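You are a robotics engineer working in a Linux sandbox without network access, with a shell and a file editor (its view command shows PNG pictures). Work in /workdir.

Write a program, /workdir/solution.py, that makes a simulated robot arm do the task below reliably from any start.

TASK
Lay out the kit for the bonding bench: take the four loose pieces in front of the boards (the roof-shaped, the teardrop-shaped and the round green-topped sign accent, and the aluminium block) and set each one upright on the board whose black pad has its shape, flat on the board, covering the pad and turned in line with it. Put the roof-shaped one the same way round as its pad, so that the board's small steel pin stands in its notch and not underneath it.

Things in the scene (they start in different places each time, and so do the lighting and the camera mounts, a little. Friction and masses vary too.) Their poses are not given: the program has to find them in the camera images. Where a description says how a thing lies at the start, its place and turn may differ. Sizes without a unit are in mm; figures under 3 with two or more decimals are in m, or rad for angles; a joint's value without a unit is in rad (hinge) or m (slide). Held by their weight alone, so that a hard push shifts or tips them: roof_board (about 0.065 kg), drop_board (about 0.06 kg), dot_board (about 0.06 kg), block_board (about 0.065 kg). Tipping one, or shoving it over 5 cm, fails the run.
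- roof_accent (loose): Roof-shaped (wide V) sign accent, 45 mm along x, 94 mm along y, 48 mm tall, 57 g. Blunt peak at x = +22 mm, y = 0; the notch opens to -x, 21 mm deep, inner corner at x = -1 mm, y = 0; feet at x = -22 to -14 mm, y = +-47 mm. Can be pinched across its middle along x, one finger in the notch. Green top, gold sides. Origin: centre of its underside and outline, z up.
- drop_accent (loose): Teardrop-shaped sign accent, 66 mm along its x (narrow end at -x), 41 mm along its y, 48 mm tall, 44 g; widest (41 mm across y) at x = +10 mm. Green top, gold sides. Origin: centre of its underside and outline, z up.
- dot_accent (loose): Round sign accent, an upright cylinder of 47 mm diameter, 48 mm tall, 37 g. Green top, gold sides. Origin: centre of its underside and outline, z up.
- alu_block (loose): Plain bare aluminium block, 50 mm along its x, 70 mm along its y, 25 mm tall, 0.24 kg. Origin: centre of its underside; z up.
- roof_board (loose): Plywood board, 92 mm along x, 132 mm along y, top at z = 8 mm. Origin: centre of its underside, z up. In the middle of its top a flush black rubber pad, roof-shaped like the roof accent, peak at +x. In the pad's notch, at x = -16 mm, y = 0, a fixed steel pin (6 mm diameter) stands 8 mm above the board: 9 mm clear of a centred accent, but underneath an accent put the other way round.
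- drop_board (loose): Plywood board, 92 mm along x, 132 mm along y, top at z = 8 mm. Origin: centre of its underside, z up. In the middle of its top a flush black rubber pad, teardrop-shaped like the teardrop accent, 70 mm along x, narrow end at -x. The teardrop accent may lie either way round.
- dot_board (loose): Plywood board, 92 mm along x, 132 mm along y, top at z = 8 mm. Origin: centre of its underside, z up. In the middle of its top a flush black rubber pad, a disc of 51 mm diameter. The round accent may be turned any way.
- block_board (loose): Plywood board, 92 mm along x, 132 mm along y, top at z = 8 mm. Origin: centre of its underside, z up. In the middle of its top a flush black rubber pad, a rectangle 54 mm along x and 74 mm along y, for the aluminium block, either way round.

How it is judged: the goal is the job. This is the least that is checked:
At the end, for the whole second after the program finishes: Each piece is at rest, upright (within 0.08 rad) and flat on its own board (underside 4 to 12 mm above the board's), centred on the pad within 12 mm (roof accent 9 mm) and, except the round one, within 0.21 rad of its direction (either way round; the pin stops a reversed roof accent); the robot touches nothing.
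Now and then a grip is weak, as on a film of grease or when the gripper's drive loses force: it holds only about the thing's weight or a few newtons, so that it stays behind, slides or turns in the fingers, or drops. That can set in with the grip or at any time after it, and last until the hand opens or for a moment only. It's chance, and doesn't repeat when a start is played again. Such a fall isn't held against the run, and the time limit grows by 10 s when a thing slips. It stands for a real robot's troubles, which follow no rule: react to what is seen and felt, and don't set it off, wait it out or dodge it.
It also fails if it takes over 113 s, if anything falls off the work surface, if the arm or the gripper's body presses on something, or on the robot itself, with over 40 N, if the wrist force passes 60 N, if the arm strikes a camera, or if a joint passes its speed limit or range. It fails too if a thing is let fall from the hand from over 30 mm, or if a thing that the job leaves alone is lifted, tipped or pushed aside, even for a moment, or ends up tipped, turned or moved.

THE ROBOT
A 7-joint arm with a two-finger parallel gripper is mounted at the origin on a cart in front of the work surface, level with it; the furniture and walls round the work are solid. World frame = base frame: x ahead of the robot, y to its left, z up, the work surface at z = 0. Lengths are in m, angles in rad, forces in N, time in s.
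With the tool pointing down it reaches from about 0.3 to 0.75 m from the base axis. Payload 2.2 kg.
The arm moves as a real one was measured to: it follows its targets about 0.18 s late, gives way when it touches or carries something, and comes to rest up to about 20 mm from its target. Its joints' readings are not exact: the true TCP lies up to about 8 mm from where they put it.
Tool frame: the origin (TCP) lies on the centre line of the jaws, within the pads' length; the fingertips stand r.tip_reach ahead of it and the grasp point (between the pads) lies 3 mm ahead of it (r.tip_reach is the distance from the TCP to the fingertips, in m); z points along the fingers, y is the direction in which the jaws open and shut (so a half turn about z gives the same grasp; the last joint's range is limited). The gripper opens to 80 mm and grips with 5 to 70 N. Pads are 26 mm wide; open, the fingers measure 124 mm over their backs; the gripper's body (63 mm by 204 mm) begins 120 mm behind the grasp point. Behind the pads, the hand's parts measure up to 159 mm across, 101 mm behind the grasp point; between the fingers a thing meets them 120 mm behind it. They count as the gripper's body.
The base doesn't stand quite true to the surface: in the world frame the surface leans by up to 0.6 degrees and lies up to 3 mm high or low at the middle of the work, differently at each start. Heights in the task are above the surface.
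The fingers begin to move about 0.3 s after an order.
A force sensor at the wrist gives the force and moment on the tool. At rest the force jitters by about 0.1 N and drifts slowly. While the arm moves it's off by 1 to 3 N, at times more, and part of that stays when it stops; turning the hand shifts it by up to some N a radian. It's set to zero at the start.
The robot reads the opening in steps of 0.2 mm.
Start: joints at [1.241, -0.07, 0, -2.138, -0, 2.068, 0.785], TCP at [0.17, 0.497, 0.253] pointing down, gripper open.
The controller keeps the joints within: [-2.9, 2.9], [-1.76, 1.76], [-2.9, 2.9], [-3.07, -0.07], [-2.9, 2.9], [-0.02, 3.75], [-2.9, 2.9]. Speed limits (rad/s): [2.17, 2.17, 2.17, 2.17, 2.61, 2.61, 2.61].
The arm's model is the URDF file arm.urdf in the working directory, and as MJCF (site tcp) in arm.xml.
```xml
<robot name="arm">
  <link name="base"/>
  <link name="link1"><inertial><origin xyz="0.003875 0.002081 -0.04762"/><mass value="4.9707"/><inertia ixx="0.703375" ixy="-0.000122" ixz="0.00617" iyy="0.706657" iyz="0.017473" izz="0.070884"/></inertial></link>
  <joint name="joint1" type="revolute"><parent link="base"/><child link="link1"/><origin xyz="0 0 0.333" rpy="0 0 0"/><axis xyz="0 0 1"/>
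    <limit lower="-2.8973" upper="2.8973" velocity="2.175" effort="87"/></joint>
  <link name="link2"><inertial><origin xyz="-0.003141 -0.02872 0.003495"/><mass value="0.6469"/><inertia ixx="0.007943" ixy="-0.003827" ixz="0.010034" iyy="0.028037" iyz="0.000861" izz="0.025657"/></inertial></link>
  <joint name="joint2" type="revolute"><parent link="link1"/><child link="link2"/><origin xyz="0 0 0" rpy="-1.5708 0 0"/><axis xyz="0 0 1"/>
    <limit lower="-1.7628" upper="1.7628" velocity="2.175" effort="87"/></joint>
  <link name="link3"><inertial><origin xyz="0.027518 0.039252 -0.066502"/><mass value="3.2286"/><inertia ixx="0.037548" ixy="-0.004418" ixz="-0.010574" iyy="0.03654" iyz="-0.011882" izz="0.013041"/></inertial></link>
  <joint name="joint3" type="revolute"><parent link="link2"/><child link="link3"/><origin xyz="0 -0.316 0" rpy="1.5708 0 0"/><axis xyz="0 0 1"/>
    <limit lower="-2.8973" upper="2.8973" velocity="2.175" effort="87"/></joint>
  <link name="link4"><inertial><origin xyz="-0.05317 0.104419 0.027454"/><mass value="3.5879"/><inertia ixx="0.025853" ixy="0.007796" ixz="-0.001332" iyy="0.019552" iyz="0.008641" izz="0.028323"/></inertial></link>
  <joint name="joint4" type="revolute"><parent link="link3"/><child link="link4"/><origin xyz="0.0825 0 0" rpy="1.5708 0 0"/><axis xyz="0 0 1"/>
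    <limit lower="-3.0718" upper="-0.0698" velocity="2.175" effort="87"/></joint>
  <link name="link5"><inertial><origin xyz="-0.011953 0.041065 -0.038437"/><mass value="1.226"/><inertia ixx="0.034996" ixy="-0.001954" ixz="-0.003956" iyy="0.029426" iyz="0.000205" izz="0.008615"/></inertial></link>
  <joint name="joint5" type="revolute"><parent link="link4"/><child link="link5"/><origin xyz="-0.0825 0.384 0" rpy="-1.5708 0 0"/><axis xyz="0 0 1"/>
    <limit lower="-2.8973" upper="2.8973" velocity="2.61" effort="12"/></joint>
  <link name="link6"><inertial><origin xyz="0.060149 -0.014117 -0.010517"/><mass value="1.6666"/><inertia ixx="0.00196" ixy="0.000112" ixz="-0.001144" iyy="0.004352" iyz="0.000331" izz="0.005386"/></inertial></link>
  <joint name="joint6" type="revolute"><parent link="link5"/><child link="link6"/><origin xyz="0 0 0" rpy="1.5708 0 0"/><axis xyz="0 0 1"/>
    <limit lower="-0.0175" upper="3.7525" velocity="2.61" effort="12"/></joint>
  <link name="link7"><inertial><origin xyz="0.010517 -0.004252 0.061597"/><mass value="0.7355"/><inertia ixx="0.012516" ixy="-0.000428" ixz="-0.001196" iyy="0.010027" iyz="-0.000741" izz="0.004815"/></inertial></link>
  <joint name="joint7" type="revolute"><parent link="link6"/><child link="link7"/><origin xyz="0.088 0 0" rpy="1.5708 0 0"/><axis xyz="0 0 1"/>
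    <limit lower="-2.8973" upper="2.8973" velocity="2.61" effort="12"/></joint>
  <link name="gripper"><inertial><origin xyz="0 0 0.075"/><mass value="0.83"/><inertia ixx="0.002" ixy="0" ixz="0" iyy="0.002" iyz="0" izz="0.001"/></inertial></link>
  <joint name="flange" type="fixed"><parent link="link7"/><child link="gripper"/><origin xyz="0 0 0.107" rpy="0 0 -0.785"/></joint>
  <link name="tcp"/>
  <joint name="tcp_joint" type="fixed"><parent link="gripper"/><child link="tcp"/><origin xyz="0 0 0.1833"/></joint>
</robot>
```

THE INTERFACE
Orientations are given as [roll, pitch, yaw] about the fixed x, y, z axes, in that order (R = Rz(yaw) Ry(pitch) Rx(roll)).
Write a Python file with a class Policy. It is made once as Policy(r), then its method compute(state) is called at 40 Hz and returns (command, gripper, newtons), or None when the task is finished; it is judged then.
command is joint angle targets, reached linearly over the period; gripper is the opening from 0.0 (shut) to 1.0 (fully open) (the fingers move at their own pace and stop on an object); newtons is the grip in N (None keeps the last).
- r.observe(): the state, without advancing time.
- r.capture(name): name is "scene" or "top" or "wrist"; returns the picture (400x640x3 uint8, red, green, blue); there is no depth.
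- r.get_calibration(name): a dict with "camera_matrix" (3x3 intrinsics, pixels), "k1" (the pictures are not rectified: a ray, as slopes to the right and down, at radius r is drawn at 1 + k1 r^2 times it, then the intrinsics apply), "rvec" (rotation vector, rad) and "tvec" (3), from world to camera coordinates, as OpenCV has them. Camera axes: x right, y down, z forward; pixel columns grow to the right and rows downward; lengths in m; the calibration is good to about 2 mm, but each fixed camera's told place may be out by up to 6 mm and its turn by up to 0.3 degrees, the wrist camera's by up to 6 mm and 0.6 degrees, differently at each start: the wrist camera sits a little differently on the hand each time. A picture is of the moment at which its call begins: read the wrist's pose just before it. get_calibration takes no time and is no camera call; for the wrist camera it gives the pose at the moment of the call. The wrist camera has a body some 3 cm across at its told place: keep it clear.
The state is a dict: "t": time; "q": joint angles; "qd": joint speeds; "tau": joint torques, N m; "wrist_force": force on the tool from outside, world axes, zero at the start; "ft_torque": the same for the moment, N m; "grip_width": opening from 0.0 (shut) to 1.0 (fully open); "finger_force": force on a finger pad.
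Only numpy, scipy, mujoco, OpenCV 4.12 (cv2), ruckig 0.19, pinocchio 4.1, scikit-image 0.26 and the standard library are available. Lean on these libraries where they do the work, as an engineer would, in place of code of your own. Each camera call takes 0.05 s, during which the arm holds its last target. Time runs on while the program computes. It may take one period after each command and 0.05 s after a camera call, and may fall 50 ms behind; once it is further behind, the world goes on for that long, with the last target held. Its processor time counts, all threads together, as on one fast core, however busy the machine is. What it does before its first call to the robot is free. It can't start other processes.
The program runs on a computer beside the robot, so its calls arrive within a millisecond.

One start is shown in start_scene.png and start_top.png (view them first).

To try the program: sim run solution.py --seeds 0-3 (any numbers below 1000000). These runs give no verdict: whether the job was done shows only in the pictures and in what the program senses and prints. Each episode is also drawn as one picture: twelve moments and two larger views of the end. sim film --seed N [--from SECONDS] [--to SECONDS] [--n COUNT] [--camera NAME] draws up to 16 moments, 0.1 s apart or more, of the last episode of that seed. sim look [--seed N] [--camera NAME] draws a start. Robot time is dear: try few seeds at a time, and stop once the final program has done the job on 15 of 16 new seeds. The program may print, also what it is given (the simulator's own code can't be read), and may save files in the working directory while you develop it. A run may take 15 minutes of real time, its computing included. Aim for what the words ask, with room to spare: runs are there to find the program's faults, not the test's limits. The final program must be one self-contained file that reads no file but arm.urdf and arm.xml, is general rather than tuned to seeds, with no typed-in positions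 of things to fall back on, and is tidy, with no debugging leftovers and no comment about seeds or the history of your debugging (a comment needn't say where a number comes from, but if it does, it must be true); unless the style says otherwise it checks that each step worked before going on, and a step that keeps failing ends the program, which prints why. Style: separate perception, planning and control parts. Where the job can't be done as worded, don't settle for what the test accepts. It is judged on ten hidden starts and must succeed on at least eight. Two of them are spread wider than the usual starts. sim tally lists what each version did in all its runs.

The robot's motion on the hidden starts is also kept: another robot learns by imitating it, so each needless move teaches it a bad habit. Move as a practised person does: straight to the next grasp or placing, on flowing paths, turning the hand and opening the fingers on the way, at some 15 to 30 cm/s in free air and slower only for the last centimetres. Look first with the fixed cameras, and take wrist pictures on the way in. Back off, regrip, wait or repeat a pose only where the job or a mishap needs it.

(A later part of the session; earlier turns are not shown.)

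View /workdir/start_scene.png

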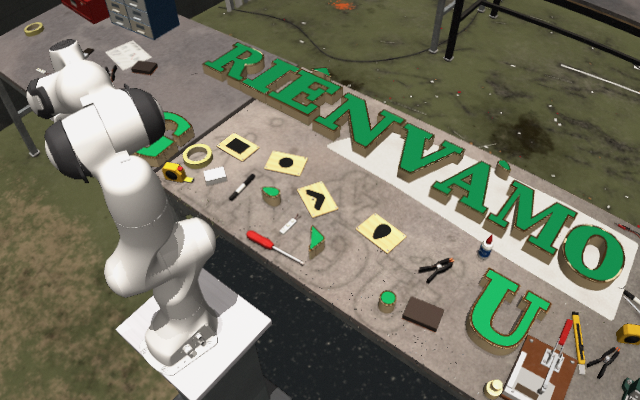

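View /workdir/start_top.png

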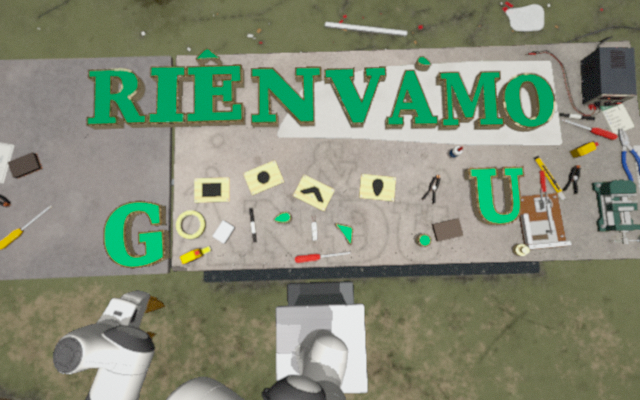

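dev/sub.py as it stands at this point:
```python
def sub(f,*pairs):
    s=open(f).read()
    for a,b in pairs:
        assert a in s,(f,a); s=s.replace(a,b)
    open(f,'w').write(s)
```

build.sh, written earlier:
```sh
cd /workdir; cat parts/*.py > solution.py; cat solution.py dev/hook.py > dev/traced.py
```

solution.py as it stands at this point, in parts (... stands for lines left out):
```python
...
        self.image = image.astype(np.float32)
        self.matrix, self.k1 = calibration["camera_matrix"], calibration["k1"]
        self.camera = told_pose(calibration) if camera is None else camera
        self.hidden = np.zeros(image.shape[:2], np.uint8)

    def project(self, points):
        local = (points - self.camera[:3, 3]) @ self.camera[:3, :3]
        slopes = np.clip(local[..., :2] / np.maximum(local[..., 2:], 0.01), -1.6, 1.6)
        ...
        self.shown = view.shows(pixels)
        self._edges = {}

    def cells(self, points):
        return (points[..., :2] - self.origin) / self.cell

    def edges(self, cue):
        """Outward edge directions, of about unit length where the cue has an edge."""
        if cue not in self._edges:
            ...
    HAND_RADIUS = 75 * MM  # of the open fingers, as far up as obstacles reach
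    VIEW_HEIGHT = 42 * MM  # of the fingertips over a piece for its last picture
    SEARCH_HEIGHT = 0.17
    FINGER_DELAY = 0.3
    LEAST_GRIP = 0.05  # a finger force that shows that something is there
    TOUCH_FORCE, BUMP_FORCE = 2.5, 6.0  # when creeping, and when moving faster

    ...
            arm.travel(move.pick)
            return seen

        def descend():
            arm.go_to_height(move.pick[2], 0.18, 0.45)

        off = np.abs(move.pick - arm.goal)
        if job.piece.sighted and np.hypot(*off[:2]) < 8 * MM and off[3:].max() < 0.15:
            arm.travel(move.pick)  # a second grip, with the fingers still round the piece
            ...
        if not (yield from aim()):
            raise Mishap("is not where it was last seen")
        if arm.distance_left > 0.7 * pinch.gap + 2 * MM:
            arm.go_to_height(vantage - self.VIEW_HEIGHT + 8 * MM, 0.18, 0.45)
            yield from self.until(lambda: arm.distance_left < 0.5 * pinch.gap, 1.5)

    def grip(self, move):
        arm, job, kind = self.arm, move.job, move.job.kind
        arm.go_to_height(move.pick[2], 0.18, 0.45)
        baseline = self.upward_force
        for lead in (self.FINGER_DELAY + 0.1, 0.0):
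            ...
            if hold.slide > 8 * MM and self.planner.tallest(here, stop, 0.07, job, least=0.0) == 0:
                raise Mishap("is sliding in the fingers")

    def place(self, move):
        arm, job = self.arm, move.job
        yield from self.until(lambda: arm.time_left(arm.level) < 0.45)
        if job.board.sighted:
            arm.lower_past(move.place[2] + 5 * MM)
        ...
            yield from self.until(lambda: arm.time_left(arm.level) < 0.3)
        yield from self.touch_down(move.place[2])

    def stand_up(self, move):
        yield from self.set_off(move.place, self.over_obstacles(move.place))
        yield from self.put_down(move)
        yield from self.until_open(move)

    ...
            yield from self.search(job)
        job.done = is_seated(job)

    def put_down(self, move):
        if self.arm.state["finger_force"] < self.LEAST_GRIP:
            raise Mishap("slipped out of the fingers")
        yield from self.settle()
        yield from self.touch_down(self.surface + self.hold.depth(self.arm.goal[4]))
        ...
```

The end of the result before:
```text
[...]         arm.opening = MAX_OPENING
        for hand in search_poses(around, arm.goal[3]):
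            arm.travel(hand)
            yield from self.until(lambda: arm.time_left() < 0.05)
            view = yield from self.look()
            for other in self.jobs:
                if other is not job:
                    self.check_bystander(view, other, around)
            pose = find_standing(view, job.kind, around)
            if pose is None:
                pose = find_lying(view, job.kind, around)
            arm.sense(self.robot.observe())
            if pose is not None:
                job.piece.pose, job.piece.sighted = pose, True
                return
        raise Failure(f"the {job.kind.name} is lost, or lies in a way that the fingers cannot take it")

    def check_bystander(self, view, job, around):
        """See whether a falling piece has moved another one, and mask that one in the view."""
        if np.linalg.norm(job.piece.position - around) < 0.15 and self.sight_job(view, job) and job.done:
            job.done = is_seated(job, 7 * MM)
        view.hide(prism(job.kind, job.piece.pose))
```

```bash
cd /workdir && cat > /tmp/e.py <<'EOF'
import sys; sys.path.insert(0,'dev')
from sub import sub
sub('parts/20_perc.py',
 ('''    def cells(self, points):
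        return (points[..., :2] - self.origin) / self.cell

''',''),
 ('''        self.hidden = np.zeros(image.shape[:2], np.uint8)
''','''        self.hidden = np.zeros(image.shape[:2], np.uint8)
        self.tcp = None  # the pose of the hand, for a wrist picture
'''))
sub('parts/50_task.py',
 ('''        def descend():
            arm.go_to_height(move.pick[2], 0.18, 0.45)

''',''),
 ('''            descend()
''','''            arm.go_to_height(move.pick[2], *self.DESCENT)
'''),
 ('''arm.go_to_height(vantage - self.VIEW_HEIGHT + 8 * MM, 0.18, 0.45)''','''arm.go_to_height(vantage - self.VIEW_HEIGHT + 8 * MM, *self.DESCENT)'''),
 ('''        arm.go_to_height(move.pick[2], 0.18, 0.45)
        baseline''','''        arm.go_to_height(move.pick[2], *self.DESCENT)
        baseline'''),
 ('''    FINGER_DELAY = 0.3
''','''    DESCENT = (0.18, 0.45)  # speed and acceleration down to a piece
    FINGER_DELAY = 0.3
'''),
 ('''    def grip(self, move):
        arm, job''','''    def grip(self, move):
        """Come down the rest of the way, with the fingers timed to shut on arrival."""
        arm, job'''),
 ('''    def place(self, move):
        arm, job''','''    def place(self, move):
        """Take a last picture of the piece and its board together, and set the piece down."""
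        arm, job'''),
 ('''    def stand_up(self, move):
''','''    def stand_up(self, move):
        """Set a toppled piece upright on the bench; the next approach checks that it stands."""
'''),
 ('''    def put_down(self, move):
''','''    def put_down(self, move):
        """Set the held piece down where the hand is."""
'''),
)
EOF
python3 /tmp/e.py && sh dev/build.sh && python3 -m pyflakes solution.py 2>&1 | head; awk 'length>120{print FILENAME":"FNR": "length}' solution.py; grep -n "cells(" dev/*.py | grep -v traced | grep -v faults; cat dev/hook.py; cat dev/inject.py
python3 - <<'EOF'
import ast,re,collections
src=open('/workdir/solution.py').read()
t=ast.parse(src)
names=collections.Counter(re.findall(r'[A-Za-z_][A-Za-z_0-9]*',src))
print([n for n,c in names.items() if c==1 and any((isinstance(x,(ast.FunctionDef,ast.ClassDef)) and x.name==n) or (isinstance(x,ast.Name) and x.id==n and isinstance(x.ctx,ast.Store)) or (isinstance(x,ast.Attribute) and x.attr==n and isinstance(x.ctx,ast.Store)) or (isinstance(x,ast.alias) and x.name==n) for x in ast.walk(t))])
for f in ast.walk(t):
    if isinstance(f,ast.FunctionDef):
        st={x.id for x in ast.walk(f) if isinstance(x,ast.Name) and isinstance(x.ctx,ast.Store)}|{a.arg for a in f.args.args}
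        ld={x.id for x in ast.walk(f) if isinstance(x,ast.Name) and isinstance(x.ctx,ast.Load)}
        u=st-ld-{'_','self'}
        if u: print(f.name,u)
EOF
```

```bash
cd /workdir && OMP_NUM_THREADS=1 python3 dev/t_top.py 2>&1 | tail -60
```

```text


# ---- development hooks
import pickle as _pk, time as _time, os as _os
_P=Policy; _LOG=[]; _PICS=[]; _FITS=[]; _EV=[]; _VERB=False
_fo=fit_outline
def fit_outline(view,outline,pose,*a,**k):
    f=_fo(view,outline,pose,*a,**k)
    if hasattr(view,'n'): _FITS.append((view.n,view.project(apply(f.pose,outline.points)),f.seen,f.agreement,f.pose,[n for kk in KINDS for n,o in ((kk.name[:4],kk.top),('B'+kk.name[:4],kk.board)) if o is outline],a[0]))
    return f
class _R:
    def __init__(s,r): s.r=r; s.tip_reach=r.tip_reach; s.observe=r.observe; s.get_calibration=r.get_calibration
    def capture(s,n):
        st=s.r.observe(); c=s.r.get_calibration(n); im=s.r.capture(n); _PICS.append(dict(cam=n,st=st,cal=c,im=im)); return im
class Policy(_P):
    def __init__(s,r): _P.__init__(s,_R(r))
    def look(s,*a,**k):
        v=yield from _P.look(s,*a,**k); v.n=len(_PICS)-1; _PICS[-1].update(camera=v.camera,tcp=v.tcp,fe=s.eye.finger_error,ncal=s.eye.calibrations); return v
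    def compute(s,st):
        t0=_time.process_time(); _ref=s.arm.reference(st['t'])
        try: o=_P.compute(s,st)
        except Exception:
            import traceback; traceback.print_exc(); o=None
        g=s.script; names=[]
        while g is not None and hasattr(g,'gi_code'): names.append(g.gi_code.co_name); g=g.gi_yieldfrom
        a=s.arm
        _LOG.append(dict(st,cmd=None if o is None else o[0],g=a.opening,ref=_ref,tcp=a.kinematics.forward(st['q']),cpu=_time.process_time()-t0,step='/'.join(names[1:]),hold=s.hold is not None))
        if o is None:
            for n in ('top','scene','wrist'): s.robot.capture(n)
            f=f'/workdir/data/run_{_time.time_ns()//10**6}.pkl'; _pk.dump((_LOG,_PICS,_FITS),open(f,'wb')); print(f)
            print('mount',(s.eye.finger_error[:3,3]*1e3).round(1),s.eye.calibrations)
            for j in s.jobs or []: print(j.kind.name[:5],j.done,j.tries,((j.piece.position-seat(j)[:3,3])*1e3).round(1),round(misturn(j,j.piece.pose,j.kind.symmetry),3),end=' | ')
            print()
        return o

_P2=Policy
class Policy(_P2):
    t0=None; used=None
    def compute(s,st):
        o=_P2.compute(s,st)
        if o is None: return o
        if s.used is None: s.used=set(); s.rng=np.random.default_rng(int(abs(s.jobs[0].piece.position[0])*1e7))
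        if s.hold and s.hold.job not in s.used and s.hold.job.kind.name[:4] in WHO:
            s.used.add(s.hold.job); mode=MODES[(len(s.used)-1)%len(MODES)]
            s.t0=st['t']+s.rng.uniform(*mode[:2]); s.dur=mode[2]; s.w=s.hold.width+mode[3]
            print(f'inject {s.hold.job.kind.name} at {s.t0+.3:.1f}',mode)
        if s.t0 and s.t0<st['t']<s.t0+s.dur: return o[0],min(s.w/.08,1),o[2]
        return o
['numpy', 'current_position', 'current_velocity', 'current_acceleration', 'target_position', 'target_velocity', 'max_velocity', 'max_acceleration', 'max_jerk', 'synchronization', 'compute']
```

```text
100 0.55 0.37 tear p0 c  9, 75 h30| roun p0 c 31, 75 h30| roof p0 c 63, 64 h30| alum p0 c 68, 49 h30| 
101 0.56 0.35 roof p0 c 32, 68 h30| alum p0 c 27, 44 h30| roun p0 c 44, 95 h30| tear p0 c 43, 75 h30| 
102 0.53 0.36 tear p0 c 36,100 h48| roof p0 c 66, 43 h30| roun p0 c 75, 98 h30| alum p0 c 37, 64 h30| 
103 0.56 0.29 alum p0 c 21, 45 h48| roof p0 c 65, 87 h30| tear p0 c135, 79 h30| roun p0 c 40, 85 h56| 
104 0.52 0.33 tear p0 c 23, 95 h30| alum p0 c 46, 95 h48| roun p0 c 53, 97 h48| roof p0 c117,123 h30| 
105 0.53 0.31 tear p0 c 39, 65 h48| roof p0 c 22,105 h30| roun p0 c 29, 93 h30| alum p0 c 74, 70 h30| 
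106 0.54 0.33 tear p0 c 87, 96 h30| alum p0 c 28, 62 h30| roof p0 c 62,104 h48| roun p0 c 64, 88 h56| 
107 0.55 0.27 roof p0 c 20, 79 h30| roun p0 c 34,125 h30| alum p0 c 38, 54 h56| tear p0 c 30, 96 h56| 
108 0.55 0.34 tear p0 c 12, 70 h48| roof p0 c 35,105 h30| alum p0 c 42, 87 h48| roun p0 c 60, 45 h30| 
109 0.54 0.33 alum p0 c 27, 53 h30| roun p0 c 83, 80 h30| tear p0 c 50, 79 h48| roof p0 c 55,148 h30| 
110 0.54 0.35 alum p0 c 24, 74 h30| roof p0 c 67, 90 h48| roun p0 c 58,118 h56| tear p0 c 63, 59 h56| 
111 0.54 0.34 roof p0 c 29, 78 h30| alum p0 c 38, 70 h48| roun p0 c 49,104 h48| tear p0 c 67, 60 h56| 
112 0.55 0.34 roof p0 c 35, 67 h48| alum p0 c 38, 61 h48| roun p0 c 53, 47 h56| tear p0 c 37, 76 h56| 
113 0.58 0.35 alum p0 c  8, 65 h30| roof p0 c 55, 83 h30| roun p0 c 68, 74 h48| tear p0 c 59, 72 h30| 
114 0.56 0.28 roof p0 c 16,126 h48| tear p0 c 54, 99 h30| alum p0 c 59, 51 h48| roun p0 c 34, 74 h30| 
115 0.56 0.25 alum p0 c 43, 52 h48| roof p0 c 56, 75 h33| roun p0 c 46, 84 h30| tear p0 c 80,113 h30| 
116 0.51 0.34 alum p0 c 64, 53 h48| roun p0 c 50,106 h48| tear p0 c 70, 69 h56| roof p0 c 60,120 h30| 
117 0.53 0.36 roun p0 c 60, 86 h30| tear p0 c102, 86 h30| alum p0 c 32, 78 h30| roof p0 c 45,118 h30| 
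118 0.56 0.37 tear p0 c 32, 85 h30| alum p0 c102, 50 h30| roun p0 c 40, 56 h33| roof p0 c108, 86 h30| 
119 0.53 0.35 alum p0 c 46, 80 h30| roof p0 c 35, 23 h30| roun p0 c 55,113 h30| tear p0 c 51, 72 h30| 
120 0.55 0.29 alum p0 c 47, 82 h30| roof p0 c 55, 70 h30| tear p0 c113,155 h30| roun p0 c 25, 82 h30| 
121 0.55 0.38 alum p0 c 16, 53 h48| roun p0 c 54, 57 h30| roof p0 c 70, 53 h48| tear p0 c 36, 63 h30| 
122 0.54 0.36 tear p0 c -3, 37 h80| roun p0 c123,118 h30| alum p0 c 52, 39 h30| roof p0 c 55, 62 h30| 
123 0.55 0.37 roof p0 c 55, 90 h30| tear p0 c 45, 87 h30| roun p0 c 36, 45 h56| alum p0 c 63,100 h56| 
124 0.55 0.34 tear p0 c 41, 51 h30| roun p0 c 36,106 h48| alum p0 c 92, 43 h30| roof p0 c 29, 42 h30| 
125 0.57 0.36 roof p0 c 63, 91 h48| alum p0 c 29, 45 h56| roun p0 c 32,104 h30| tear p0 c 23, 81 h30| 
126 0.55 0.36 roun p0 c 59, 46 h48| roof p0 c 30, 79 h30| tear p0 c 50,108 h30| alum p0 c 63, 36 h56| 
127 0.56 0.35 roof p0 c 45, 88 h30| alum p0 c 59, 76 h48| roun p0 c 42, 94 h48| tear p0 c 37, 39 h30| 
128 0.56 0.38 roof p0 c 71, 70 h30| tear p0 c 63, 85 h30| roun p0 c 28, 83 h30| alum p0 c 41,114 h30| 
129 0.55 0.33 roun p0 c 25,101 h48| alum p0 c 55, 59 h48| tear p0 c 39, 79 h30| roof p0 c 22,108 h30| 
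130 0.53 0.33 tear p0 c 67,112 h48| alum p0 c 47, 46 h48| roun p0 c 32, 85 h30| roof p0 c 18, 79 h30| 
131 0.50 0.36 roof p0 c 51, 44 h30| roun p0 c 29, 78 h30| tear p0 c 36, 59 h30| alum p0 c 79, 57 h30| 
132 0.51 0.36 roof p0 c 50, 71 h48| tear p0 c 72, 44 h56| roun p0 c 32, 77 h56| alum p1 c 11,101 h56| 
133 0.50 0.34 roun p0 c 22, 73 h80| alum p0 c 54, 26 h56| tear p0 c 34,119 h56| roof p0 c 33, 32 h56| 
134 0.52 0.34 roun p0 c 32, 81 h80| alum p0 c 47, 22 h48| roof p0 c 50, 63 h30| tear p0 c 19,106 h30| 
135 0.53 0.36 roun p0 c 39, 94 h30| tear p0 c 36, 77 h30| roof p0 c 51, 83 h30| alum p0 c 93, 25 h30| 
136 0.52 0.35 roun p0 c 54, 68 h30| tear p0 c 44, 70 h30| roof p0 c 41, 82 h30| alum p0 c 35, 72 h30| 
137 0.54 0.27 alum p0 c 18, 66 h80| tear p0 c 38,103 h33| roof p0 c 69, 91 h56| roun p0 c 61, 81 h30| 
138 0.55 0.37 roof p0 c 29, 95 h30| alum p0 c 37, 33 h30| tear p0 c 20, 62 h30| roun p0 c 35,109 h30| 
139 0.53 0.37 roun p0 c 25, 95 h80| roof p0 c 76, 51 h56| alum p0 c 30, 77 h48| tear p0 c 33, 81 h30| 
k_1 0.55 0.34 roof p0 c 35, 95 h48| tear p0 c 37,100 h30| roun p0 c 32, 93 h30| alum p0 c 60, 91 h56| 
k_2 0.53 0.35 tear p0 c 71,103 h48| roof p0 c 39, 22 h56| alum p0 c 56, 80 h30| roun p0 c 71, 71 h30| 
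k_3 0.55 0.36 roun p0 c 31, 64 h30| alum p0 c 38, 54 h30| roof p0 c 52, 38 h30| tear p0 c 30, 51 h30| 
k_4 0.54 0.27 tear p1 c -9, 94 h80| roof p0 c 90,142 h30| alum p0 c 52, 57 h56| roun p0 c 52, 86 h30| 
k_5 0.57 0.28 tear p0 c 63,140 h48| roun p0 c 94,111 h30| alum p0 c 27, 82 h48| roof p0 c111, 56 h30| 
k_6 0.55 0.36 tear p0 c 48, 96 h48| alum p0 c 23, 29 h30| roof p0 c103, 82 h30| roun p0 c 42, 49 h30| 
k_7 0.58 0.35 alum p0 c 31, 66 h30| tear p0 c 80, 71 h30| roun p0 c 32, 63 h30| roof p0 c 36, 68 h30| 
k_8 0.57 0.38 alum p0 c 38, 30 h80| tear p0 c 65, 93 h30| roof p0 c 42, 78 h30| roun p0 c 36, 74 h30|
```

View /workdir/pics/m0.png

View /workdir/pics/m1.png

View /workdir/pics/m2.png

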